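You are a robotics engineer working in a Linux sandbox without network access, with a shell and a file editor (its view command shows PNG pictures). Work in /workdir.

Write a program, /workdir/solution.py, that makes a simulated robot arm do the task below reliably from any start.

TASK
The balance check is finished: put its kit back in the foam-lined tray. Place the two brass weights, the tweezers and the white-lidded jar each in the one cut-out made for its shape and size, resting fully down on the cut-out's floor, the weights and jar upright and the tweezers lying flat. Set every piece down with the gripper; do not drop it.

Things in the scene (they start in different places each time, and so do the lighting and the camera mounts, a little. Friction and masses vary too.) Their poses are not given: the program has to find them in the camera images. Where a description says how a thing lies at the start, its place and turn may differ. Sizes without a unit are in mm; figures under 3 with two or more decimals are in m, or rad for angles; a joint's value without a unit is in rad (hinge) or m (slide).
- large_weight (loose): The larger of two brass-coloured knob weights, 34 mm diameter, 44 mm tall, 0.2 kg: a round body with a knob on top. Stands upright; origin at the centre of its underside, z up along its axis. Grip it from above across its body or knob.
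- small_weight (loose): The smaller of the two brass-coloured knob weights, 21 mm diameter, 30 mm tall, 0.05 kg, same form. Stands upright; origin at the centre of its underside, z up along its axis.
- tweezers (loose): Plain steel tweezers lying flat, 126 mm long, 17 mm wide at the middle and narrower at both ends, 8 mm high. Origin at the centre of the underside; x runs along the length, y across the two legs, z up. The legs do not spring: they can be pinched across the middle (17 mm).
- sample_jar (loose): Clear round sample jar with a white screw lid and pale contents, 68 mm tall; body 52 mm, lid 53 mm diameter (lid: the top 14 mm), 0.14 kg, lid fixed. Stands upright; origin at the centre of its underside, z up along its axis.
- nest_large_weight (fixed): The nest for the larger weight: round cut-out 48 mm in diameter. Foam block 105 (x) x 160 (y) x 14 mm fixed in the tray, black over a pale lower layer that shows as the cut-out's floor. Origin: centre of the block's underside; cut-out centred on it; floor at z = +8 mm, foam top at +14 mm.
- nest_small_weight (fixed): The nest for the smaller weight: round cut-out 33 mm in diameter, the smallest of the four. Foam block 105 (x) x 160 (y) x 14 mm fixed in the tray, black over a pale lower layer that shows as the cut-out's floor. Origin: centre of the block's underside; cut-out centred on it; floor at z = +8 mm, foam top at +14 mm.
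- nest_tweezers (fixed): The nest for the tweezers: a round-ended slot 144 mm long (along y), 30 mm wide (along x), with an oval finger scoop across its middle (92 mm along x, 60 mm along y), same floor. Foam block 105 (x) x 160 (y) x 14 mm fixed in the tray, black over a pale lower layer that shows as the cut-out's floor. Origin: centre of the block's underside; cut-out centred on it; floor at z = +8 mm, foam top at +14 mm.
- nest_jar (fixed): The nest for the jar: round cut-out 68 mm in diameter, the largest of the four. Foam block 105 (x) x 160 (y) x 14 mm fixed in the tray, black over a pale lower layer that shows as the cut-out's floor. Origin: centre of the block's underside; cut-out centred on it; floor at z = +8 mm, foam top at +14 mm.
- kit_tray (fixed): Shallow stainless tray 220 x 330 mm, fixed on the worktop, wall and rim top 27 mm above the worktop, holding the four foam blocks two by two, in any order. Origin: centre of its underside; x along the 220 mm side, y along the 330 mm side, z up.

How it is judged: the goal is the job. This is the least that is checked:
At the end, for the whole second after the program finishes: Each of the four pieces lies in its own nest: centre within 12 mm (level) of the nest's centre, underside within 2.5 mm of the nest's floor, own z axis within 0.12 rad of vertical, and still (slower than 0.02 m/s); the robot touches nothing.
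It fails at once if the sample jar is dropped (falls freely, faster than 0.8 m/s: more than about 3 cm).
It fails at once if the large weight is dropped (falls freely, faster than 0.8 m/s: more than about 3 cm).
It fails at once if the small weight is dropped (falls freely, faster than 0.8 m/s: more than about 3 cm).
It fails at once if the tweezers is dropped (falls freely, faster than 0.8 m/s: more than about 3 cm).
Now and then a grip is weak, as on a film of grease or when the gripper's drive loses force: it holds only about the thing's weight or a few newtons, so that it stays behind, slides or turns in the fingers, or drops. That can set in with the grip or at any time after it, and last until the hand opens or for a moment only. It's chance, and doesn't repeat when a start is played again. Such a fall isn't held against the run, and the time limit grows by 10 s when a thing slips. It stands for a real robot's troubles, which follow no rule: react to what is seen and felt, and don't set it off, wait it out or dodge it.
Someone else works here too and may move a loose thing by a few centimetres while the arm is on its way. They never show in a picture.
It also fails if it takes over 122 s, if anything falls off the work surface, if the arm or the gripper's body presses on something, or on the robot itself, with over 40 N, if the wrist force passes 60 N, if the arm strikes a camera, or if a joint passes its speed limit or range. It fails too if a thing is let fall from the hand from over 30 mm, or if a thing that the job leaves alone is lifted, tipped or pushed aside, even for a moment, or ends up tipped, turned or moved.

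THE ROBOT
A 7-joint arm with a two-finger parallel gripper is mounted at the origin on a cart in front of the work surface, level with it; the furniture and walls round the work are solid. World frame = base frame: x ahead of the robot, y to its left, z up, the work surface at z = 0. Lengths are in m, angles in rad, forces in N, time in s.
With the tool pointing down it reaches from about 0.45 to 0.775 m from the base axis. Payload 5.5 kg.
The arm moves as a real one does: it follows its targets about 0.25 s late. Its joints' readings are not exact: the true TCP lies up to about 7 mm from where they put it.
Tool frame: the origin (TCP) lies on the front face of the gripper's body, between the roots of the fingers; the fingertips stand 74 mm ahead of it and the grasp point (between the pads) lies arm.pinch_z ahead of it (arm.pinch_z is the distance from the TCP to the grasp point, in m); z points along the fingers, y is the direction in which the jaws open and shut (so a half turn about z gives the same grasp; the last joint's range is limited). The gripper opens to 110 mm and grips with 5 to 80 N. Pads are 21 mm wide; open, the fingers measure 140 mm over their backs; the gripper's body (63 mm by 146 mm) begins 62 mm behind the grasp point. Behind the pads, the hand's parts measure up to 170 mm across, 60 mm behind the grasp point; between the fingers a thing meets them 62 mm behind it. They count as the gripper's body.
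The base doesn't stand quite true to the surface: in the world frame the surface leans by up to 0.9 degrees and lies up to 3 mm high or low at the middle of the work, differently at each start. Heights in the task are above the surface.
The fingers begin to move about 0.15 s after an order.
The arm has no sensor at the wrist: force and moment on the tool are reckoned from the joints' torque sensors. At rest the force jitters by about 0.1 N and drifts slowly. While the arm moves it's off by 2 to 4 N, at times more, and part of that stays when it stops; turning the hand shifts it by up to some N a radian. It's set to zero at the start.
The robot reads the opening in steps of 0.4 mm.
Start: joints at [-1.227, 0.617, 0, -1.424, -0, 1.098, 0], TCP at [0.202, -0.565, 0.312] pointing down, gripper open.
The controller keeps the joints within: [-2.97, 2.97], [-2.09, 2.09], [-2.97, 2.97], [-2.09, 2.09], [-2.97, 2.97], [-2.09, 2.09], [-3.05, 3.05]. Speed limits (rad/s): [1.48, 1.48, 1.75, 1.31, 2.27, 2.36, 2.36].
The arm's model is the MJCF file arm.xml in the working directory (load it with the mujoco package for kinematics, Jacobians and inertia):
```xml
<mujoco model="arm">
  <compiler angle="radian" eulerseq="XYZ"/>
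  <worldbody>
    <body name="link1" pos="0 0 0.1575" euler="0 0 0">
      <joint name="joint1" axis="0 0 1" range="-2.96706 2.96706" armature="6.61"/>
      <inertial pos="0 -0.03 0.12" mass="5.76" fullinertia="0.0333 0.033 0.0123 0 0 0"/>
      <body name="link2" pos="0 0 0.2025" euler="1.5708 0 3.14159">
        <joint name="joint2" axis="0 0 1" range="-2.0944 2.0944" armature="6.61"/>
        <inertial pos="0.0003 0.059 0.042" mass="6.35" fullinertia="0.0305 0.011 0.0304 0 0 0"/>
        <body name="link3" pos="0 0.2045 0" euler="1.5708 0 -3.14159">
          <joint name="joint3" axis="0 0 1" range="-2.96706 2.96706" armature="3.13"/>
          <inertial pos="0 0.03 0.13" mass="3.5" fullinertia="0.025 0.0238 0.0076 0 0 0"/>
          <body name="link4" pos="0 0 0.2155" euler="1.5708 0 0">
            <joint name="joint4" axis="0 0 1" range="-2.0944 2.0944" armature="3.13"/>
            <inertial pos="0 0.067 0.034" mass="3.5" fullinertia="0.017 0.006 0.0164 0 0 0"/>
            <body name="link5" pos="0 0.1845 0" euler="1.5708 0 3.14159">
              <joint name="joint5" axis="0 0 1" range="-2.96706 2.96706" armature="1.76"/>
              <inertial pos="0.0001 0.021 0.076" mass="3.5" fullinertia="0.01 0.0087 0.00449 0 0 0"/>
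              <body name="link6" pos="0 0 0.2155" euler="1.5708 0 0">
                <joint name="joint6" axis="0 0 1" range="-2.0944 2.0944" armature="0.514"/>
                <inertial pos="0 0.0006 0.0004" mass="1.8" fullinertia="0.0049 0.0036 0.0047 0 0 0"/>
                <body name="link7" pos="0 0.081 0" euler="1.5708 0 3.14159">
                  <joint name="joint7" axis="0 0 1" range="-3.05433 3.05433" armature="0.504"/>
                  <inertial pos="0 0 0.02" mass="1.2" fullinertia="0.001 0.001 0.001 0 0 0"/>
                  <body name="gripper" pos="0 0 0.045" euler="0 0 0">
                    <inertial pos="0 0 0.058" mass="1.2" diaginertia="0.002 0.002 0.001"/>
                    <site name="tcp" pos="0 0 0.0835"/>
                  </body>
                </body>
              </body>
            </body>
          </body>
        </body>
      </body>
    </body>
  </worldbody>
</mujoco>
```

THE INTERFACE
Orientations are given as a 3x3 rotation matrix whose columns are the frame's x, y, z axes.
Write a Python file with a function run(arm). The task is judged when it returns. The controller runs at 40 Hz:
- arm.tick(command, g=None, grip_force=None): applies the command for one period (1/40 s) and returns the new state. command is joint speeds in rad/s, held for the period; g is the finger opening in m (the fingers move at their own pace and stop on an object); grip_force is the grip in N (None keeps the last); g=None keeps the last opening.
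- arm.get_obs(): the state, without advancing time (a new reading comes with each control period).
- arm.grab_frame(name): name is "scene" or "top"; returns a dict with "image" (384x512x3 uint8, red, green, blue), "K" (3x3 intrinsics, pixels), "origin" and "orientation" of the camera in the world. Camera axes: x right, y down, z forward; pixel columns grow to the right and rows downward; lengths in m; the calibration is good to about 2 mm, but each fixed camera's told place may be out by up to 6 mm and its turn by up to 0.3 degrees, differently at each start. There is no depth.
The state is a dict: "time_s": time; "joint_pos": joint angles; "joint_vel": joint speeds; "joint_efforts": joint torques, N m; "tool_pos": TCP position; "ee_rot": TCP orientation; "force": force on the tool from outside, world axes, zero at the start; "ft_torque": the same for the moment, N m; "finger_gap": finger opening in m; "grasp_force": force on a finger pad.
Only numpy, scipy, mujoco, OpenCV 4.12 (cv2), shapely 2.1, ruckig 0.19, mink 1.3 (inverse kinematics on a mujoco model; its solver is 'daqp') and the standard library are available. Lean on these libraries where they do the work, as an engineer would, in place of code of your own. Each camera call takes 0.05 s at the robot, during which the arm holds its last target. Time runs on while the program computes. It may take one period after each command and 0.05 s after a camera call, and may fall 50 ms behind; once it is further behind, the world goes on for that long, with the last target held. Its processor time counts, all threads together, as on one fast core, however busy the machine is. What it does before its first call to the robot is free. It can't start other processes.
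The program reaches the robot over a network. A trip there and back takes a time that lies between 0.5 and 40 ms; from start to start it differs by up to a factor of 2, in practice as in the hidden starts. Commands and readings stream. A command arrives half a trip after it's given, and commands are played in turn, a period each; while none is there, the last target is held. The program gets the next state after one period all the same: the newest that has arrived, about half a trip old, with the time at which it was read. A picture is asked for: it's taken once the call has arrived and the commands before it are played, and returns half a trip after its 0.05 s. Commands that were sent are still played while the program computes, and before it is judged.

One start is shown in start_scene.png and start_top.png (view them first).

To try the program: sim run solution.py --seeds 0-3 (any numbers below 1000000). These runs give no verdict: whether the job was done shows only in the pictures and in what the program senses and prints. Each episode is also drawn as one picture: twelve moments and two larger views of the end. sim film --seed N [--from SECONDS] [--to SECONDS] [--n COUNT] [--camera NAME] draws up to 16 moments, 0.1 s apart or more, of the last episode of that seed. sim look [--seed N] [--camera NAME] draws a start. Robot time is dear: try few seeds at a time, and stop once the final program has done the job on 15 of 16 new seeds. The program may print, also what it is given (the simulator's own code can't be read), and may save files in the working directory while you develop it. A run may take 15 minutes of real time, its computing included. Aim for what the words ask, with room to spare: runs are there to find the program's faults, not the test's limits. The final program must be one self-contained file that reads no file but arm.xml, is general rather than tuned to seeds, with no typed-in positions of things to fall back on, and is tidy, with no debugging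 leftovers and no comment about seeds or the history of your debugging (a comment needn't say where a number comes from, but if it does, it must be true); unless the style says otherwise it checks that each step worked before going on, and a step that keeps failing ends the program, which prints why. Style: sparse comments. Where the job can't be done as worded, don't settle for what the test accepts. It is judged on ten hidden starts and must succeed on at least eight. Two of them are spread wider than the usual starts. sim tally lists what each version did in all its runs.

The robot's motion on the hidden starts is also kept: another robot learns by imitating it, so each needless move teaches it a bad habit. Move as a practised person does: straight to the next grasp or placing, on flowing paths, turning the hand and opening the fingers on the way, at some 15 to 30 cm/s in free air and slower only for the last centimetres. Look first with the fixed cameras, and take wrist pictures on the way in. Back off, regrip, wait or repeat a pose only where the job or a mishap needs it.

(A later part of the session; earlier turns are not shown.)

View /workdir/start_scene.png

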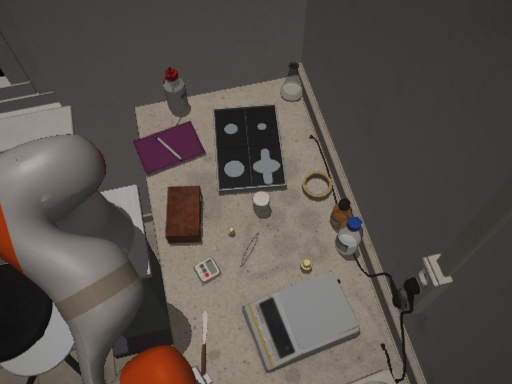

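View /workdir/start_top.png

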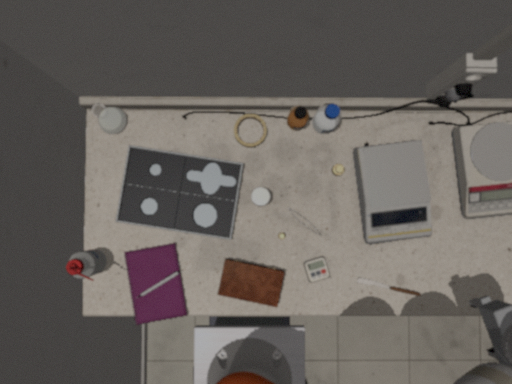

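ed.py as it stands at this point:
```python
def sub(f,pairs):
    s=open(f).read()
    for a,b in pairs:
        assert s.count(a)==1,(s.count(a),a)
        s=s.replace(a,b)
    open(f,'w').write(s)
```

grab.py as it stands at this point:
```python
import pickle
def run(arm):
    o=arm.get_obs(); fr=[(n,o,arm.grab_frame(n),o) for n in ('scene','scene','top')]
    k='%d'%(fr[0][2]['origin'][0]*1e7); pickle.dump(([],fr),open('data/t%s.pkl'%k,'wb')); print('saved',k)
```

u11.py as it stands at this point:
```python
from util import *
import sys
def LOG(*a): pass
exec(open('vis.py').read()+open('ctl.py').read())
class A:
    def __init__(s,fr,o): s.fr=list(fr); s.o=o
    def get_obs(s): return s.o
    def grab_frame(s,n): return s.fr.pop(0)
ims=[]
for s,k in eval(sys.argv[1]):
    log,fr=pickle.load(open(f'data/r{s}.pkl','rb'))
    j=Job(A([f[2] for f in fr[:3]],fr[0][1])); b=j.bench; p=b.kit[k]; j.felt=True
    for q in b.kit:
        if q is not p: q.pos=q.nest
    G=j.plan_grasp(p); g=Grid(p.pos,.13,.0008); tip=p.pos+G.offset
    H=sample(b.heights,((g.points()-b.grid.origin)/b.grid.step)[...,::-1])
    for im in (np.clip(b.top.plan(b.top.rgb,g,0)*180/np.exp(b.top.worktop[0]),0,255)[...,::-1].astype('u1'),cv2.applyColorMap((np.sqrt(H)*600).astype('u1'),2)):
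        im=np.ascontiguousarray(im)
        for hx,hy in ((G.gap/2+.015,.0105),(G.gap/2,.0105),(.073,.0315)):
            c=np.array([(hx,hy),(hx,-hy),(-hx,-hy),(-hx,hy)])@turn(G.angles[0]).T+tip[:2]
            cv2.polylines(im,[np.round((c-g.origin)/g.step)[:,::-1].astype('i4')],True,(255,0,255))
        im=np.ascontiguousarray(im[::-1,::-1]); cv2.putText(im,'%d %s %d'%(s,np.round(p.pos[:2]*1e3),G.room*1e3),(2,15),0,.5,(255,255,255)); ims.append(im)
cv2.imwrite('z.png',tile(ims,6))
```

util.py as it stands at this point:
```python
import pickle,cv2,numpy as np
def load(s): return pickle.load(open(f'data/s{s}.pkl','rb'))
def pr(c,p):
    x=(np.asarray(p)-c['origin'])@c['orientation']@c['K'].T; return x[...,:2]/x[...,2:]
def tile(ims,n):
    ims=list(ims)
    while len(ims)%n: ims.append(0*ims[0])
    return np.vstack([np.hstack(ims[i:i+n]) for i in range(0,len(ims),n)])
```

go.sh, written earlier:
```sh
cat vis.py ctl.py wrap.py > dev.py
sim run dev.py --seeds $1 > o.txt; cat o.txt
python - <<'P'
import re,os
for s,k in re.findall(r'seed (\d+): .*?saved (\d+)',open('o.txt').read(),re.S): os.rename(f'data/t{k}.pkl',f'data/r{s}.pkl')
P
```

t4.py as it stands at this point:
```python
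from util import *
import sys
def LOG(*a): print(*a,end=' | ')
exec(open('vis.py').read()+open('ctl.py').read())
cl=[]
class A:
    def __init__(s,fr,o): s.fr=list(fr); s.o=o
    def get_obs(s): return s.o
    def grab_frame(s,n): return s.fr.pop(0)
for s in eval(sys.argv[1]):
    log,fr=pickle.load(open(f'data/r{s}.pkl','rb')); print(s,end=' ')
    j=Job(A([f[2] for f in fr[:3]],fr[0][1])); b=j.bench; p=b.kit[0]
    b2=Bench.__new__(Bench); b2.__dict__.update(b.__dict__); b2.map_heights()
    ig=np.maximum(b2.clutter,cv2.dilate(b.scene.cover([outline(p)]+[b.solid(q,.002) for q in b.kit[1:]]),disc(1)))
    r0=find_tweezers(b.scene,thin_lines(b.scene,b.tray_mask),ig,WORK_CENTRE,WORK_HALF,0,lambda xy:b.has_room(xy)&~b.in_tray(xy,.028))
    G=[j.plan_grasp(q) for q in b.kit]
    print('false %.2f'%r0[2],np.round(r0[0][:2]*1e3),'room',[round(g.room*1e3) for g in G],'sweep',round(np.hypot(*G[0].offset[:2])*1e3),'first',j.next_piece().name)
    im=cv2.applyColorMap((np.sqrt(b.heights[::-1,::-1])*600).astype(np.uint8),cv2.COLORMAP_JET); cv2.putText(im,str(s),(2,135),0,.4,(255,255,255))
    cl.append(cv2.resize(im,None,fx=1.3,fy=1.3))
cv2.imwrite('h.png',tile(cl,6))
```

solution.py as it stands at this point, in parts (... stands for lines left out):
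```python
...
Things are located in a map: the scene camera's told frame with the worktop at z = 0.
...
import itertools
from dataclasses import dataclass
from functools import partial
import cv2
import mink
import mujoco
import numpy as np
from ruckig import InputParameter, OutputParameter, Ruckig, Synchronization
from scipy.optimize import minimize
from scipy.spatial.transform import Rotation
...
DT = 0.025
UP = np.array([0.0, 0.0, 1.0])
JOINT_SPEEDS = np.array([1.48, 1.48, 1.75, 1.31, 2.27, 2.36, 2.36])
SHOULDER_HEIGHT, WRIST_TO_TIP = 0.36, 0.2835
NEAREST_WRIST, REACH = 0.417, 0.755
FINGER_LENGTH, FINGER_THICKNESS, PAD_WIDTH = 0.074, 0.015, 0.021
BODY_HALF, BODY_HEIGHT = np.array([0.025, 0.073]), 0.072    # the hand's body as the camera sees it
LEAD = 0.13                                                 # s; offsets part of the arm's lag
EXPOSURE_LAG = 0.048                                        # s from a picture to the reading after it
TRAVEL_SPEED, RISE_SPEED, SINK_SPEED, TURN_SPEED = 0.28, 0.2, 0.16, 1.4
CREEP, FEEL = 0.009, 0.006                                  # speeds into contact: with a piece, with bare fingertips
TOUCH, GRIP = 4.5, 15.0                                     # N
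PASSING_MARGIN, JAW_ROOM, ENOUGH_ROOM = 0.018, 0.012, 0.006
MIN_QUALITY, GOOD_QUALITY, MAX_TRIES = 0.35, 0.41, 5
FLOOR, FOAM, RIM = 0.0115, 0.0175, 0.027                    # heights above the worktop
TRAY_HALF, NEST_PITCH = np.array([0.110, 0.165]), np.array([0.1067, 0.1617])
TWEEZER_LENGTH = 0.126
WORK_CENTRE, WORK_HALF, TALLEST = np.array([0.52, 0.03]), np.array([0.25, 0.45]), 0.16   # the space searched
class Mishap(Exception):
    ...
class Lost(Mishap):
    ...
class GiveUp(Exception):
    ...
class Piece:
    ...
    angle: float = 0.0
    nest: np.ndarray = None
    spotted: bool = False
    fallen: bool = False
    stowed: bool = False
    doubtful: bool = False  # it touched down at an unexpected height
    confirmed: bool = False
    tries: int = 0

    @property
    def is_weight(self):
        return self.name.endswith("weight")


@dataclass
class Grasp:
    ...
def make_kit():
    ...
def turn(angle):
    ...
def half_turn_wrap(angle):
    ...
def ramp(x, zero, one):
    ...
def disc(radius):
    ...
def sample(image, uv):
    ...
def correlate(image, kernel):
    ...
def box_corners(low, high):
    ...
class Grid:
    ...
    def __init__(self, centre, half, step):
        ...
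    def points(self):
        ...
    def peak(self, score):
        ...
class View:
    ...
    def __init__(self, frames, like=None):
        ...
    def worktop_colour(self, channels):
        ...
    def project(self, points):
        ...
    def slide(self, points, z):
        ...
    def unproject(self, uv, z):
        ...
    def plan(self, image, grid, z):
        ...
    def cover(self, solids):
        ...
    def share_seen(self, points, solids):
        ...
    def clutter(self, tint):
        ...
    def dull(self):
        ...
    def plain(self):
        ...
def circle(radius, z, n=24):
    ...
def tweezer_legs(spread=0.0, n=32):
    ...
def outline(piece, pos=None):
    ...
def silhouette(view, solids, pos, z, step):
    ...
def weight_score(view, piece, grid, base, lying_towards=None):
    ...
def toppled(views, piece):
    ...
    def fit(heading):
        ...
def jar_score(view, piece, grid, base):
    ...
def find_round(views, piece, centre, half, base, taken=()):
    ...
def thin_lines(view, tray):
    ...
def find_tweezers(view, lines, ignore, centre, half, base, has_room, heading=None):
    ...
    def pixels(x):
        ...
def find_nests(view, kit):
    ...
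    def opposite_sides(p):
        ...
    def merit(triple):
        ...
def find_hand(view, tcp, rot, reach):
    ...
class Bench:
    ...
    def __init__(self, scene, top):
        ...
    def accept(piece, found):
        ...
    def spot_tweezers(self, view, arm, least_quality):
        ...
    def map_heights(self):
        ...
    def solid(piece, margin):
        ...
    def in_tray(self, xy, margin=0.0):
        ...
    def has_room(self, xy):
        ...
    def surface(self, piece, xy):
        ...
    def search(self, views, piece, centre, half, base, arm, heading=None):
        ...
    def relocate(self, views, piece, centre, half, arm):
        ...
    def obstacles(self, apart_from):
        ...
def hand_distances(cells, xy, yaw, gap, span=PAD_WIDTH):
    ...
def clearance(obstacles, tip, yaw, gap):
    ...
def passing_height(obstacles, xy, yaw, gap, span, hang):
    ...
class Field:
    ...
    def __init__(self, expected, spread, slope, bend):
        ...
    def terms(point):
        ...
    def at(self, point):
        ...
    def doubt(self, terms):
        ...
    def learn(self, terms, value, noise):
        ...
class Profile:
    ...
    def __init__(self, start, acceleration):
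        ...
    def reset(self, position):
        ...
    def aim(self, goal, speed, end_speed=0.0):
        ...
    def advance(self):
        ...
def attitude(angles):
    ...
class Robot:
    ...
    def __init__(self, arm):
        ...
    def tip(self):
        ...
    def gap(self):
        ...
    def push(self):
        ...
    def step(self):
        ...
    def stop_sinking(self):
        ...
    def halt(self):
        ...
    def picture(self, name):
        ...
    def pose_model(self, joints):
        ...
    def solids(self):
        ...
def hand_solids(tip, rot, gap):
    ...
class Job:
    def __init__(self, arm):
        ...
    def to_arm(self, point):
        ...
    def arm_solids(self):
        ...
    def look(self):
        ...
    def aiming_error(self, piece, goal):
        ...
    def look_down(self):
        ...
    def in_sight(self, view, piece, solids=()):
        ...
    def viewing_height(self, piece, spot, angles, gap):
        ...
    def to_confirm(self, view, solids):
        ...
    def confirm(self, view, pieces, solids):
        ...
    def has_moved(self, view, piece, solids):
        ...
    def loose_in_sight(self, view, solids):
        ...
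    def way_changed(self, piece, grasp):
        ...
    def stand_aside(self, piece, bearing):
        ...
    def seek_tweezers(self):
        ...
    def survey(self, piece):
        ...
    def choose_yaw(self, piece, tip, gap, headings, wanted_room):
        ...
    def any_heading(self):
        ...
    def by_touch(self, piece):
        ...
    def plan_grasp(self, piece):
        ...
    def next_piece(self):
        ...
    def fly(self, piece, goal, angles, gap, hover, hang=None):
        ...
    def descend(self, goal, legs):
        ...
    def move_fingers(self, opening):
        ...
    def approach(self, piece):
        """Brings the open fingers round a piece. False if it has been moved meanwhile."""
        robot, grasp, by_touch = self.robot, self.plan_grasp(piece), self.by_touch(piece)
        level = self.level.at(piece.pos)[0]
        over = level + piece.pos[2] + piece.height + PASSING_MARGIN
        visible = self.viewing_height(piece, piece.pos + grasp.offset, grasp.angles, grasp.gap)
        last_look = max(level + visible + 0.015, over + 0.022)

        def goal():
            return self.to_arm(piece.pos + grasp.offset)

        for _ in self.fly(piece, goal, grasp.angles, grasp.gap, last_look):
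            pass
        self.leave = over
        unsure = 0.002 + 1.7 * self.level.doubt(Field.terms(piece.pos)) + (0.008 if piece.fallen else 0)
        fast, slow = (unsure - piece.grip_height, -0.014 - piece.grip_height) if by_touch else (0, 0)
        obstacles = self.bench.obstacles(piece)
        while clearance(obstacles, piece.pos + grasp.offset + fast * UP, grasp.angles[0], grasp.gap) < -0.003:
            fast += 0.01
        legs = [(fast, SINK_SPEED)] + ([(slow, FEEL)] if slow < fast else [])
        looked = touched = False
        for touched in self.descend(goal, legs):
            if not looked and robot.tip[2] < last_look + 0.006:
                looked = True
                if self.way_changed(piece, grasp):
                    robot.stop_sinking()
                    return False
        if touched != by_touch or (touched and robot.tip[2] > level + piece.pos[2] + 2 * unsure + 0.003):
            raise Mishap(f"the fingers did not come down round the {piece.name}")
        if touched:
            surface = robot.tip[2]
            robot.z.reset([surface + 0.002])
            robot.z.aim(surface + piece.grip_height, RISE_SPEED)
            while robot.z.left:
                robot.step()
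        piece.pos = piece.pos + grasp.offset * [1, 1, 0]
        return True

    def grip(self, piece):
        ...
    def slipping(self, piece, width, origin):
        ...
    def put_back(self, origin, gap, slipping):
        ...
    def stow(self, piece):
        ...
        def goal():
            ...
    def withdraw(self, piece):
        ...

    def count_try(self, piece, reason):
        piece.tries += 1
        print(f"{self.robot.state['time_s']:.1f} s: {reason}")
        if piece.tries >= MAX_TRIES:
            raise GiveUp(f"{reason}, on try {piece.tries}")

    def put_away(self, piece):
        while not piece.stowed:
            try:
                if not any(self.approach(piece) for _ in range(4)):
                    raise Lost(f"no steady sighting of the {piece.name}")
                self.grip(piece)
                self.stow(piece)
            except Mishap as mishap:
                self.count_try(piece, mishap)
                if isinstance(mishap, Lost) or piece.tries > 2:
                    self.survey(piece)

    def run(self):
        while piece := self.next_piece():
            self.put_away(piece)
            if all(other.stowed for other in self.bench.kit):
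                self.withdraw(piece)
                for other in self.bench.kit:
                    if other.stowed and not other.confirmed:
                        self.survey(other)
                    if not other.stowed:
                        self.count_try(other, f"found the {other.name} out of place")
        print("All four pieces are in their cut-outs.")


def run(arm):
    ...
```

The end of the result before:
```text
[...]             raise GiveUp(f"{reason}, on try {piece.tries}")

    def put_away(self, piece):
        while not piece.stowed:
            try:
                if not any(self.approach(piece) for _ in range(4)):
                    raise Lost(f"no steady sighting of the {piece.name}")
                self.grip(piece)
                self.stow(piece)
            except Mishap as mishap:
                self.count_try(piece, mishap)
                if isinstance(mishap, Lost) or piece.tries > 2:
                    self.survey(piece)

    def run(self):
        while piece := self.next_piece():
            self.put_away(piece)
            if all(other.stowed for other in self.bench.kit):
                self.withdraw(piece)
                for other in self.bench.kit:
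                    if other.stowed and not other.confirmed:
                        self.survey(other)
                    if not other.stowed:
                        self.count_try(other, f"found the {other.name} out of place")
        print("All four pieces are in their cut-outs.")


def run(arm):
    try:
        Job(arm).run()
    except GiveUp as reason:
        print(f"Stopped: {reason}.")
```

```bash
cd /workdir; python - <<'E'
from ed import sub
s=open('ctl.py').read()
a=s.index("    def put_away"); b=s.index("    def run(self)")
s=s[:a]+'''    def attempt(self, piece):
        try:
            if self.approach(piece):
                self.grip(piece)
                self.stow(piece)
            else:
                piece.replans += 1
                if piece.replans % 4 == 0:
                    raise Lost(f"no steady sighting of the {piece.name}")
        except Mishap as mishap:
            self.count_try(piece, mishap)
            if isinstance(mishap, Lost) or piece.tries > 2:
                self.survey(piece)

'''+s[b:]
open('ctl.py','w').write(s)
sub('ctl.py',[("self.put_away(piece)","self.attempt(piece)"),("False if it has been moved meanwhile.","False if it or a neighbour has been moved meanwhile.")])
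sub('vis.py',[("    tries: int = 0\n","    tries: int = 0\n    replans: int = 0\n")])
E
cat vis.py ctl.py | grep -v "LOG(" > solution.py; python -m py_compile solution.py; awk 'length>120' solution.py; sim run solution.py --seeds 100-105
```

```text
seed 100: ran (36.68 s, 0.49 s of it while the program computed)
  peaks (forces smoothed over 0.04 s; joint_speed as a share of its limit): {'wrist_N': 16.16, 'joint_speed': 0.78}
  printed:
    6.7 s: the grip on the tweezers gave way
    Seen in its cut-out: tweezers, 3 mm off centre.
    Seen in its cut-out: jar, 2 mm off centre.
    Seen in its cut-out: large weight, 1 mm off centre.
    Seen in its cut-out: small weight, 1 mm off centre.
    All four pieces are in their cut-outs.
seed 101: ran (35.67 s, 0.42 s of it while the program computed)
  peaks (forces smoothed over 0.04 s; joint_speed as a share of its limit): {'wrist_N': 22.12, 'joint_speed': 0.59}
  printed:
    Seen in its cut-out: tweezers, 3 mm off centre.
    Seen in its cut-out: jar, 3 mm off centre.
    21.8 s: the grip on the large weight gave way
    Seen in its cut-out: large weight, 5 mm off centre.
    Seen in its cut-out: small weight, 2 mm off centre.
    All four pieces are in their cut-outs.
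seed 102: ran (37.21 s, 0.58 s of it while the program computed)
  peaks (forces smoothed over 0.04 s; joint_speed as a share of its limit): {'wrist_N': 17.83, 'joint_speed': 0.54}; upsets: ['sample_jar was moved 26 mm at 2.5 s']
  printed:
    8.0 s: the grip on the tweezers gave way
    Seen in its cut-out: tweezers, 2 mm off centre.
    Seen in its cut-out: jar, 3 mm off centre.
    24.4 s: the grip on the large weight gave way
    Seen in its cut-out: large weight, 2 mm off centre.
    Seen in its cut-out: small weight, 1 mm off centre.
    All four pieces are in their cut-outs.
seed 103: ran (41.06 s, 0.51 s of it while the program computed)
  peaks (forces smoothed over 0.04 s; joint_speed as a share of its limit): {'wrist_N': 13.93, 'joint_speed': 0.79}; upsets: ['sample_jar was moved 18 mm at 2.4 s']
  printed:
    6.9 s: the grip on the tweezers gave way
    10.3 s: the grip on the tweezers gave way
    Seen in its cut-out: tweezers, 2 mm off centre.
    Seen in its cut-out: jar, 1 mm off centre.
    27.8 s: the grip on the large weight gave way
    Seen in its cut-out: large weight, 4 mm off centre.
    Seen in its cut-out: small weight, 2 mm off centre.
    All four pieces are in their cut-outs.
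seed 104: ran (34.6 s, 0.35 s of it while the program computed)
  peaks (forces smoothed over 0.04 s; joint_speed as a share of its limit): {'wrist_N': 17.22, 'joint_speed': 0.64}
  printed:
    Seen in its cut-out: tweezers, 3 mm off centre.
    Seen in its cut-out: jar, 1 mm off centre.
    19.4 s: the grip on the large weight gave way
    Seen in its cut-out: large weight, 4 mm off centre.
    Seen in its cut-out: small weight, 1 mm off centre.
    All four pieces are in their cut-outs.
seed 105: ran (35.07 s, 0.82 s of it while the program computed)
  peaks (forces smoothed over 0.04 s; joint_speed as a share of its limit): {'wrist_N': 20.9, 'joint_speed': 0.64}; upsets: ['sample_jar was moved 29 mm at 2.6 s']
  printed:
    Seen in its cut-out: jar, 2 mm off centre.
    Seen in its cut-out: tweezers, 4 mm off centre.
    Seen in its cut-out: large weight, 5 mm off centre.
    Seen in its cut-out: small weight, 1 mm off centre.
    All four pieces are in their cut-outs.
seed 100 drawn, picture: /workdir/pics/film_115_100.png
seed 101 drawn, picture: /workdir/pics/film_115_101.png
seed 102 drawn, picture: /workdir/pics/film_115_102.png
seed 103 drawn, picture: /workdir/pics/film_115_103.png
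seed 104 drawn, picture: /workdir/pics/film_115_104.png
seed 105 drawn, picture: /workdir/pics/film_115_105.png
6 run
```

View /workdir/pics/film_115_103.png

```bash
cd /workdir; bash go.sh 103 | grep -v -e firm -e check
```

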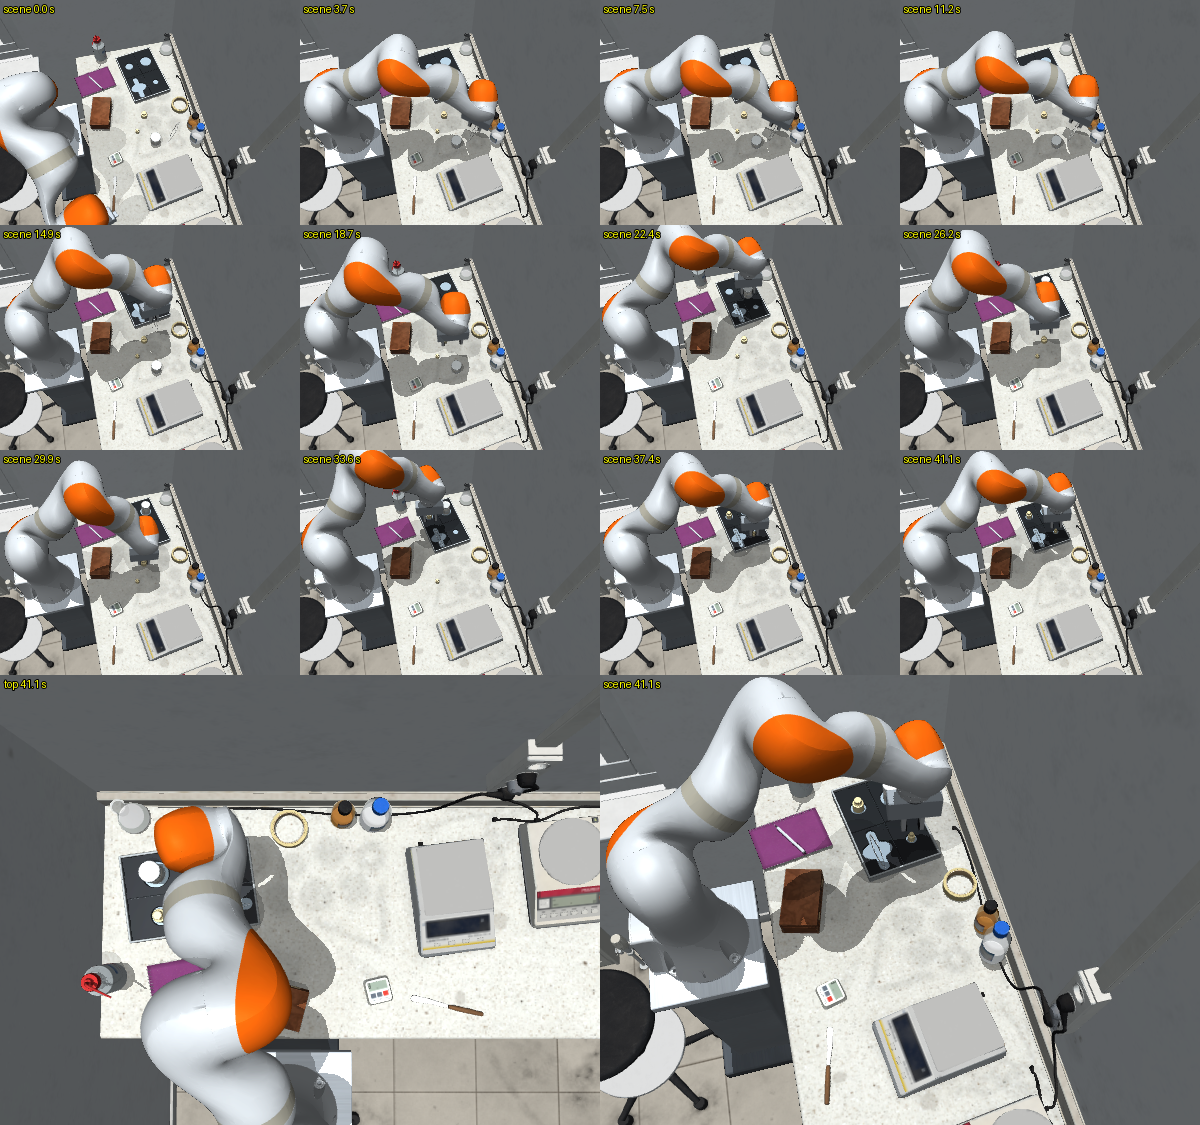

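```text
seed 103: ran (34.67 s, 0.52 s of it while the program computed)
  peaks (forces smoothed over 0.04 s; joint_speed as a share of its limit): {'wrist_N': 15.65, 'joint_speed': 0.79}; upsets: ['sample_jar was moved 18 mm at 2.3 s']
  printed:
    0.00 spot [ 638. -155.    0.] 0.82 q 0.49
    0.00 approach tweezers [ 638. -155.    0.] [-0.75  0.    0.  ] [0. 0. 2.] room 0.007 look 0.090
    3.68   relook tweezers [-0.4 -0.5  0. ] -0.006 q 0.37 tipz 0.083
    5.76   touch push 7.3 dz -2.1 v 0.006 tipz 1.9
    9.98   touch push 8.1 dz -2.8 v 0.009 tipz 12.7
    10.12   relook jar [  0.1 -17.4   0. ] 0.000 q 0.83 tipz 0.013
    10.22 approach jar [ 525. -206.    0.] [-0.12  0.    0.  ] [ 0.  0. 28.] room 0.073 look 0.130
    16.95   touch push 7.9 dz 5.5 v 0.009 tipz 43.4
    Seen in its cut-out: tweezers, 2 mm off centre.
    17.20 approach large weight [502. -26.   0.] [-0.12  0.    0.  ] [ 0.  0. 11.] room 0.069 look 0.085
    Seen in its cut-out: jar, 1 mm off centre.
    22.14   aim [0.3 0.2] q 0.83
    23.14   touch push 13.4 dz 3.1 v 0.009 tipz 23.8
    23.39 approach small weight [ 446. -111.   -0.] [-0.12  0.    0.  ] [ 0.  0. 10.] room 0.077 look 0.071
    Seen in its cut-out: large weight, 4 mm off centre.
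    27.98 SLIP gap 19.5 f 8.4 [125. 201.  51.]
    30.43   touch push 7.1 dz 6.6 v 0.009 tipz 27.7
    Seen in its cut-out: small weight, 2 mm off centre.
    All four pieces are in their cut-outs.
    31.38 DONE
    TOP jar [0.7 1. ] 1.01
    TOP large weight [1.  3.2] 0.47
    TOP small weight [-1.  -0.8] 0.29
    saved 3410401
seed 103 drawn, picture: /workdir/pics/film_116_103.png
1 run
```

```bash
cd /workdir; sim run solution.py --seeds 106-115 | sed 's/ (forces smoothed.*limit)//'
```

```text
seed 106: ran (32.22 s, 0.28 s of it while the program computed)
  peaks: {'wrist_N': 25.09, 'joint_speed': 0.61}
  printed:
    Seen in its cut-out: tweezers, 4 mm off centre.
    Seen in its cut-out: jar, 0 mm off centre.
    Seen in its cut-out: large weight, 1 mm off centre.
    Seen in its cut-out: small weight, 2 mm off centre.
    All four pieces are in their cut-outs.
seed 107: ran (32.38 s, 0.28 s of it while the program computed)
  peaks: {'wrist_N': 24.47, 'joint_speed': 0.77}
  printed:
    Seen in its cut-out: jar, 1 mm off centre.
    Seen in its cut-out: tweezers, 3 mm off centre.
    Seen in its cut-out: large weight, 2 mm off centre.
    Seen in its cut-out: small weight, 2 mm off centre.
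    All four pieces are in their cut-outs.
seed 108: ran (31.52 s, 0.42 s of it while the program computed)
  peaks: {'wrist_N': 15.72, 'joint_speed': 0.61}; upsets: ['sample_jar was moved 27 mm at 2.3 s']
  printed:
    Seen in its cut-out: tweezers, 1 mm off centre.
    Seen in its cut-out: jar, 2 mm off centre.
    Seen in its cut-out: large weight, 6 mm off centre.
    Seen in its cut-out: small weight, 3 mm off centre.
    All four pieces are in their cut-outs.
seed 109: ran (30.76 s, 0.52 s of it while the program computed)
  peaks: {'wrist_N': 16.48, 'joint_speed': 0.52}
  printed:
    Seen in its cut-out: tweezers, 3 mm off centre.
    Seen in its cut-out: jar, 1 mm off centre.
    Seen in its cut-out: large weight, 2 mm off centre.
    Seen in its cut-out: small weight, 0 mm off centre.
    All four pieces are in their cut-outs.
seed 110: ran (30.29 s, 0.28 s of it while the program computed)
  peaks: {'wrist_N': 14.36, 'joint_speed': 0.58}
  printed:
    Seen in its cut-out: jar, 0 mm off centre.
    Seen in its cut-out: tweezers, 0 mm off centre.
    Seen in its cut-out: large weight, 3 mm off centre.
    Seen in its cut-out: small weight, 2 mm off centre.
    All four pieces are in their cut-outs.
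seed 111: ran (51.82 s, 1.53 s of it while the program computed)
  peaks: {'wrist_N': 44.72, 'joint_speed': 0.86}
  printed:
    Seen in its cut-out: jar, 2 mm off centre.
    Seen in its cut-out: large weight, 2 mm off centre.
    28.6 s: the fingers did not come down round the tweezers
    31.9 s: the fingers did not come down round the tweezers
    35.4 s: the fingers did not come down round the tweezers
    Seen in its cut-out: small weight, 2 mm off centre.
    42.9 s: the fingers did not come down round the tweezers
    50.5 s: the fingers did not come down round the tweezers
    Stopped: the fingers did not come down round the tweezers, on try 5.
seed 112: ran (31.12 s, 0.31 s of it while the program computed)
  peaks: {'wrist_N': 12.08, 'joint_speed': 0.74}
  printed:
    Seen in its cut-out: tweezers, 5 mm off centre.
    Seen in its cut-out: jar, 3 mm off centre.
    Seen in its cut-out: large weight, 3 mm off centre.
    Seen in its cut-out: small weight, 1 mm off centre.
    All four pieces are in their cut-outs.
seed 113: ran (37.22 s, 0.82 s of it while the program computed)
  peaks: {'wrist_N': 16.36, 'joint_speed': 0.84}
  printed:
    4.5 s: the grip on the jar gave way
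    Seen in its cut-out: jar, 1 mm off centre.
    Seen in its cut-out: large weight, 2 mm off centre.
    Seen in its cut-out: small weight, 1 mm off centre.
    Seen in its cut-out: tweezers, 3 mm off centre.
    All four pieces are in their cut-outs.
seed 114: ran (33.77 s, 0.37 s of it while the program computed)
  peaks: {'wrist_N': 20.76, 'joint_speed': 0.55}
  printed:
    Seen in its cut-out: tweezers, 2 mm off centre.
    Seen in its cut-out: jar, 1 mm off centre.
    Seen in its cut-out: large weight, 2 mm off centre.
    Seen in its cut-out: small weight, 2 mm off centre.
    All four pieces are in their cut-outs.
seed 115: ran (33.57 s, 0.33 s of it while the program computed)
  peaks: {'wrist_N': 19.3, 'joint_speed': 0.79}
  printed:
    Seen in its cut-out: tweezers, 3 mm off centre.
    Seen in its cut-out: jar, 2 mm off centre.
    Seen in its cut-out: large weight, 1 mm off centre.
    Seen in its cut-out: small weight, 1 mm off centre.
    All four pieces are in their cut-outs.
seed 106 drawn, picture: /workdir/pics/film_126_106.png
seed 107 drawn, picture: /workdir/pics/film_126_107.png
seed 108 drawn, picture: /workdir/pics/film_126_108.png
seed 109 drawn, picture: /workdir/pics/film_126_109.png
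seed 110 drawn, picture: /workdir/pics/film_126_110.png
seed 111 drawn, picture: /workdir/pics/film_126_111.png
seed 112 drawn, picture: /workdir/pics/film_126_112.png
seed 113 drawn, picture: /workdir/pics/film_126_113.png
seed 114 drawn, picture: /workdir/pics/film_126_114.png
seed 115 drawn, picture: /workdir/pics/film_126_115.png
10 run
```

```bash
cd /workdir; sim film --seed 111 --from 26.5 --to 29 --n 8 --camera scene; sim look --seed 111 --camera top
```

View /workdir/pics/film_126_111.png

```text
picture: /workdir/pics/part_1_111.png
picture: /workdir/pics/look_3.png
```

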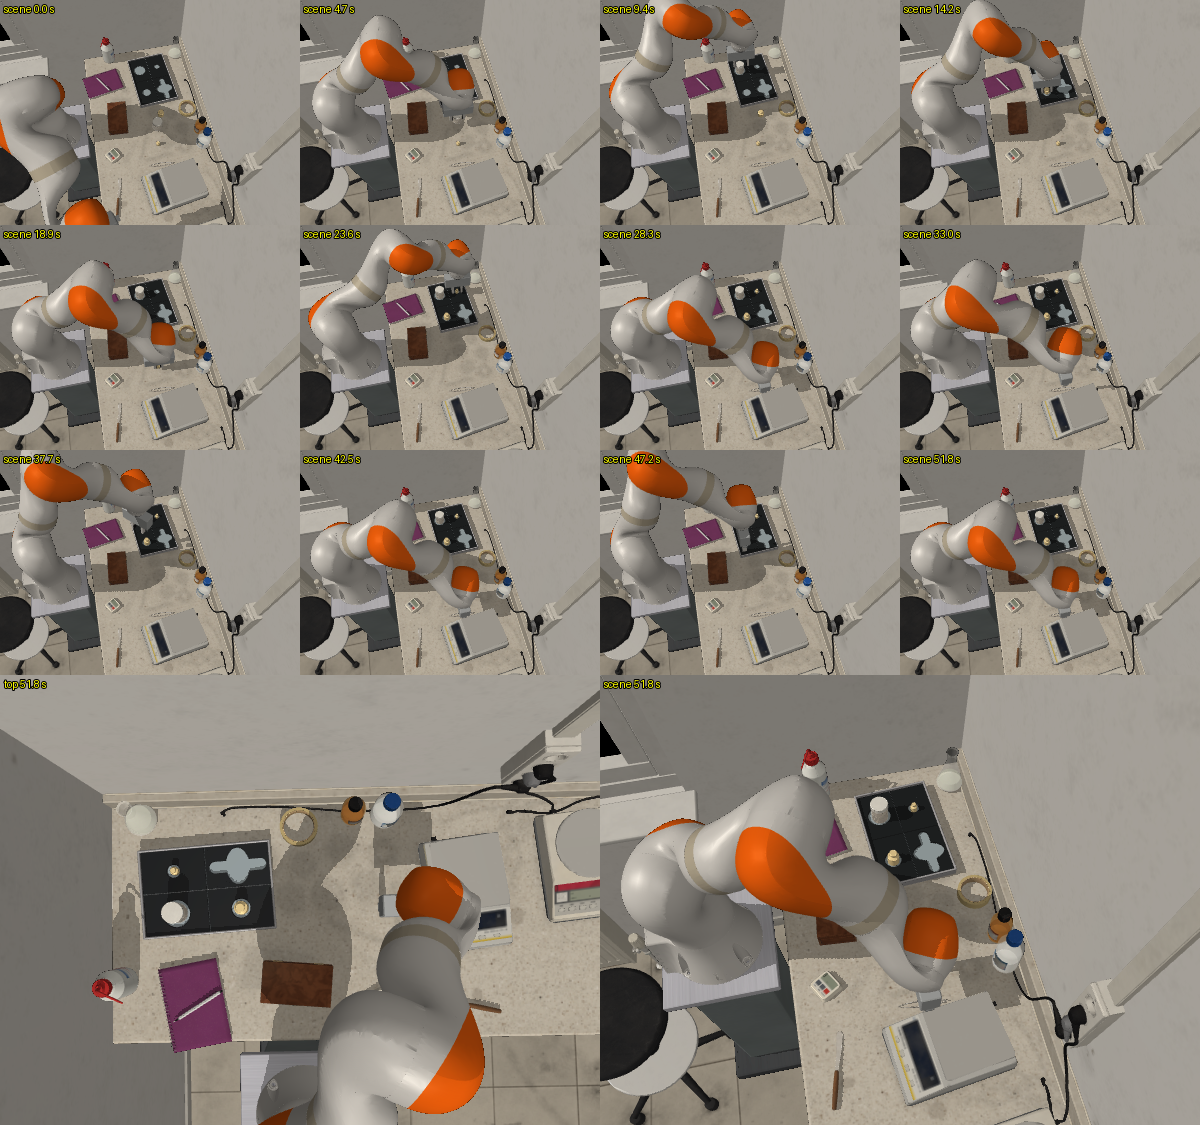

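View /workdir/pics/look_3.png

```bash
cd /workdir; sim run grab.py --seeds 111 > o.txt; python - <<'P'
import re,os
for s,k in re.findall(r'seed (\d+): .*?saved (\d+)',open('o.txt').read(),re.S): os.rename(f'data/t{k}.pkl',f'data/r{s}.pkl')
P
python t4.py "[111,21,57,63]"; python u11.py "[(111,0),(21,0),(57,0)]"
```

View /workdir/z.png

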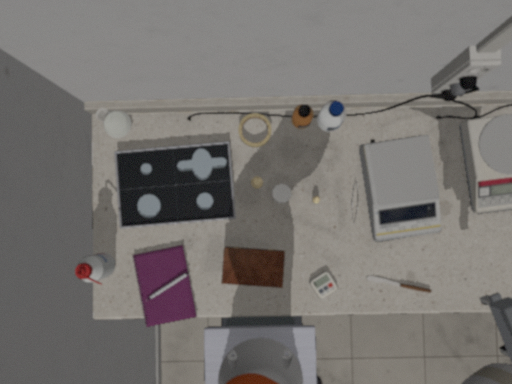

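```text
111 spot [ 508. -282.    0.] -0.08 q 0.64 | false 0.23 [ 313. -196.] room [-12, 45, 26, 64] sweep 28 first jar
21 spot [ 606. -256.    0.] 0.02 q 0.73 | false 0.28 [ 373. -252.] room [0, 40, 20, 29] sweep 28 first jar
57 spot [ 516. -277.    0.] 0.09 q 0.72 | false 0.24 [ 333. -207.] room [2, 66, 16, 21] sweep 28 first jar
63 spot [ 564. -262.    0.] 0.24 q 0.66 | false 0.26 [ 299. -211.] room [0, 48, 67, 34] sweep 28 first jar
```

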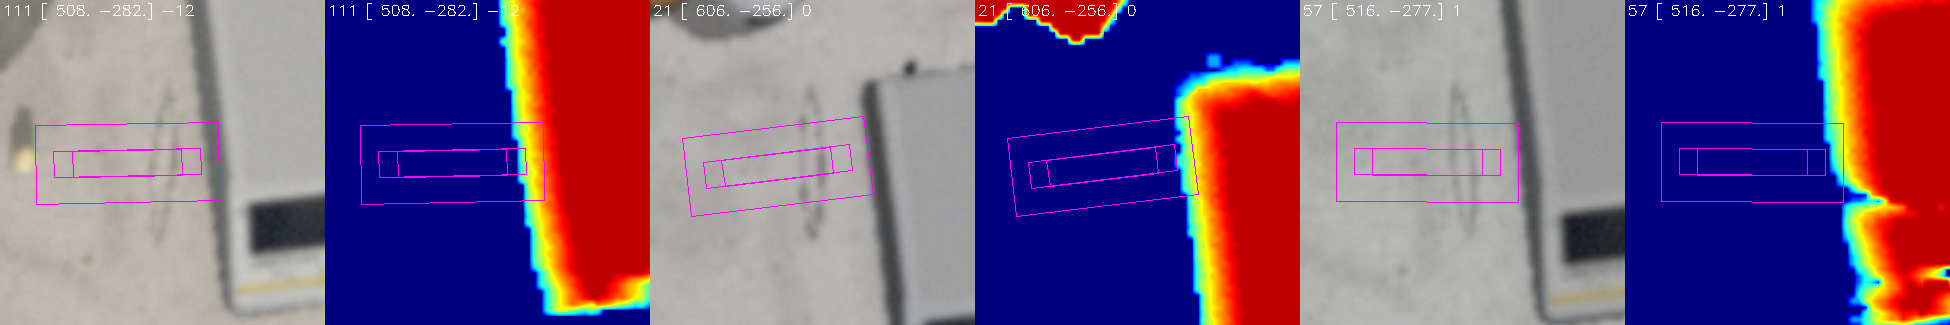

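```bash
cd /workdir; python - <<'E'
from util import *
ims=[]
for s in range(100,116):
    im=cv2.imread(f'pics/film_{115 if s<106 else 126}_{s}.png')
    a=cv2.resize(im[745:915,810:990],None,fx=2.6,fy=2.6,interpolation=cv2.INTER_CUBIC); cv2.putText(a,str(s),(4,22),0,.8,(0,255,255),2); ims.append(a)
cv2.imwrite('z.png',tile(ims,4))
E
sim tally | tail -12; cat vis.py ctl.py | grep -v "LOG(" | cmp - solution.py && echo same
```

View /workdir/z.png

```text
version 10, dev.py: 8 runs, on seeds 7,12-18; peak wrist force 40 N, highest fall 0 mm, largest shift of a thing to be left alone 0 mm
version 11, dev.py: 1 runs, on seeds 19; peak wrist force 14 N, highest fall 0 mm, largest shift of a thing to be left alone 0 mm
version 12, dev.py: 1 runs, on seeds 15; peak wrist force 44 N, highest fall 0 mm, largest shift of a thing to be left alone 0 mm
version 13, dev.py: 1 runs, on seeds 9; peak wrist force 18 N, highest fall 1 mm, largest shift of a thing to be left alone 0 mm
version 14, dev.py: 4 runs, on seeds 20-23; peak wrist force 54 N, highest fall 0 mm, largest shift of a thing to be left alone 0 mm
version 15, dev.py: 2 runs, on seeds 20-21; peak wrist force 26 N, highest fall 0 mm, largest shift of a thing to be left alone 0 mm
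version 16, dev.py: 4 runs, on seeds 21-24; peak wrist force 26 N, highest fall 0 mm, largest shift of a thing to be left alone 0 mm
version 17, grab.py: 49 runs, on seeds 25-72,111; peak wrist force 0 N, highest fall 0 mm, largest shift of a thing to be left alone 0 mm
version 18, dev.py: 4 runs, on seeds 33,47,57,69; peak wrist force 27 N, highest fall 0 mm, largest shift of a thing to be left alone 0 mm
version 19, dev.py: 4 runs, on seeds 24,35,50,57; peak wrist force 23 N, highest fall 0 mm, largest shift of a thing to be left alone 0 mm
version 20, solution.py as it stands: 16 runs, on seeds 100-115; peak wrist force 45 N, highest fall 0 mm, largest shift of a thing to be left alone 0 mm
version 21, dev.py: 1 runs, on seeds 103; peak wrist force 16 N, highest fall 0 mm, largest shift of a thing to be left alone 0 mm
same
```

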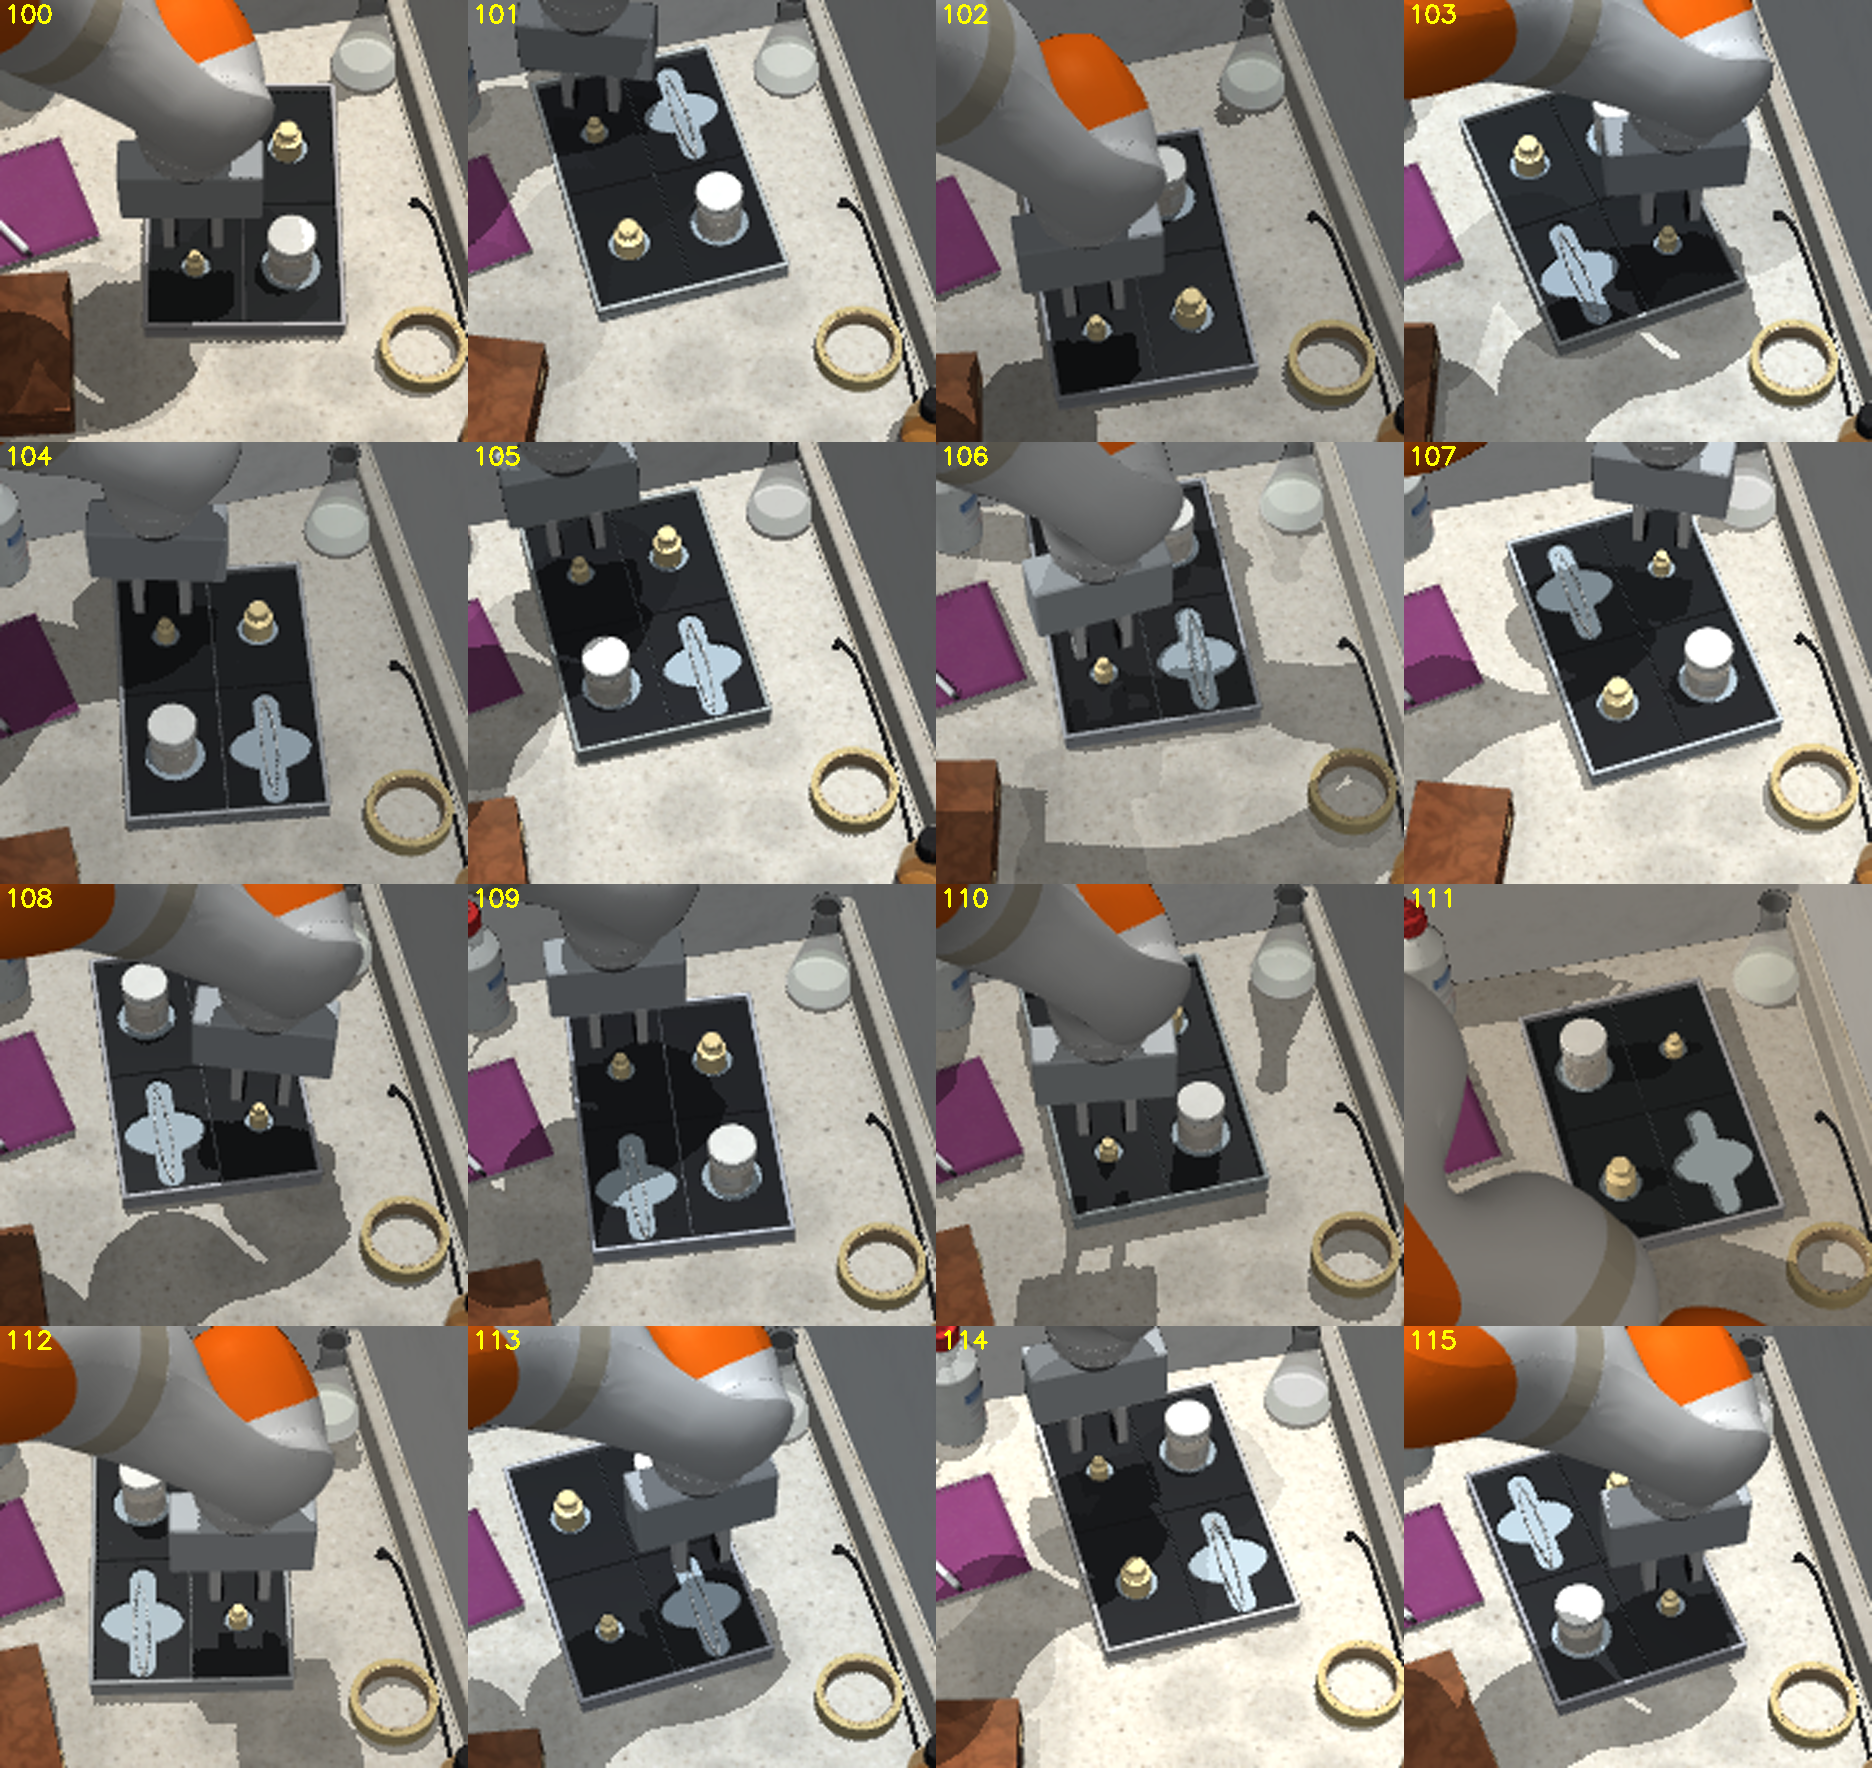

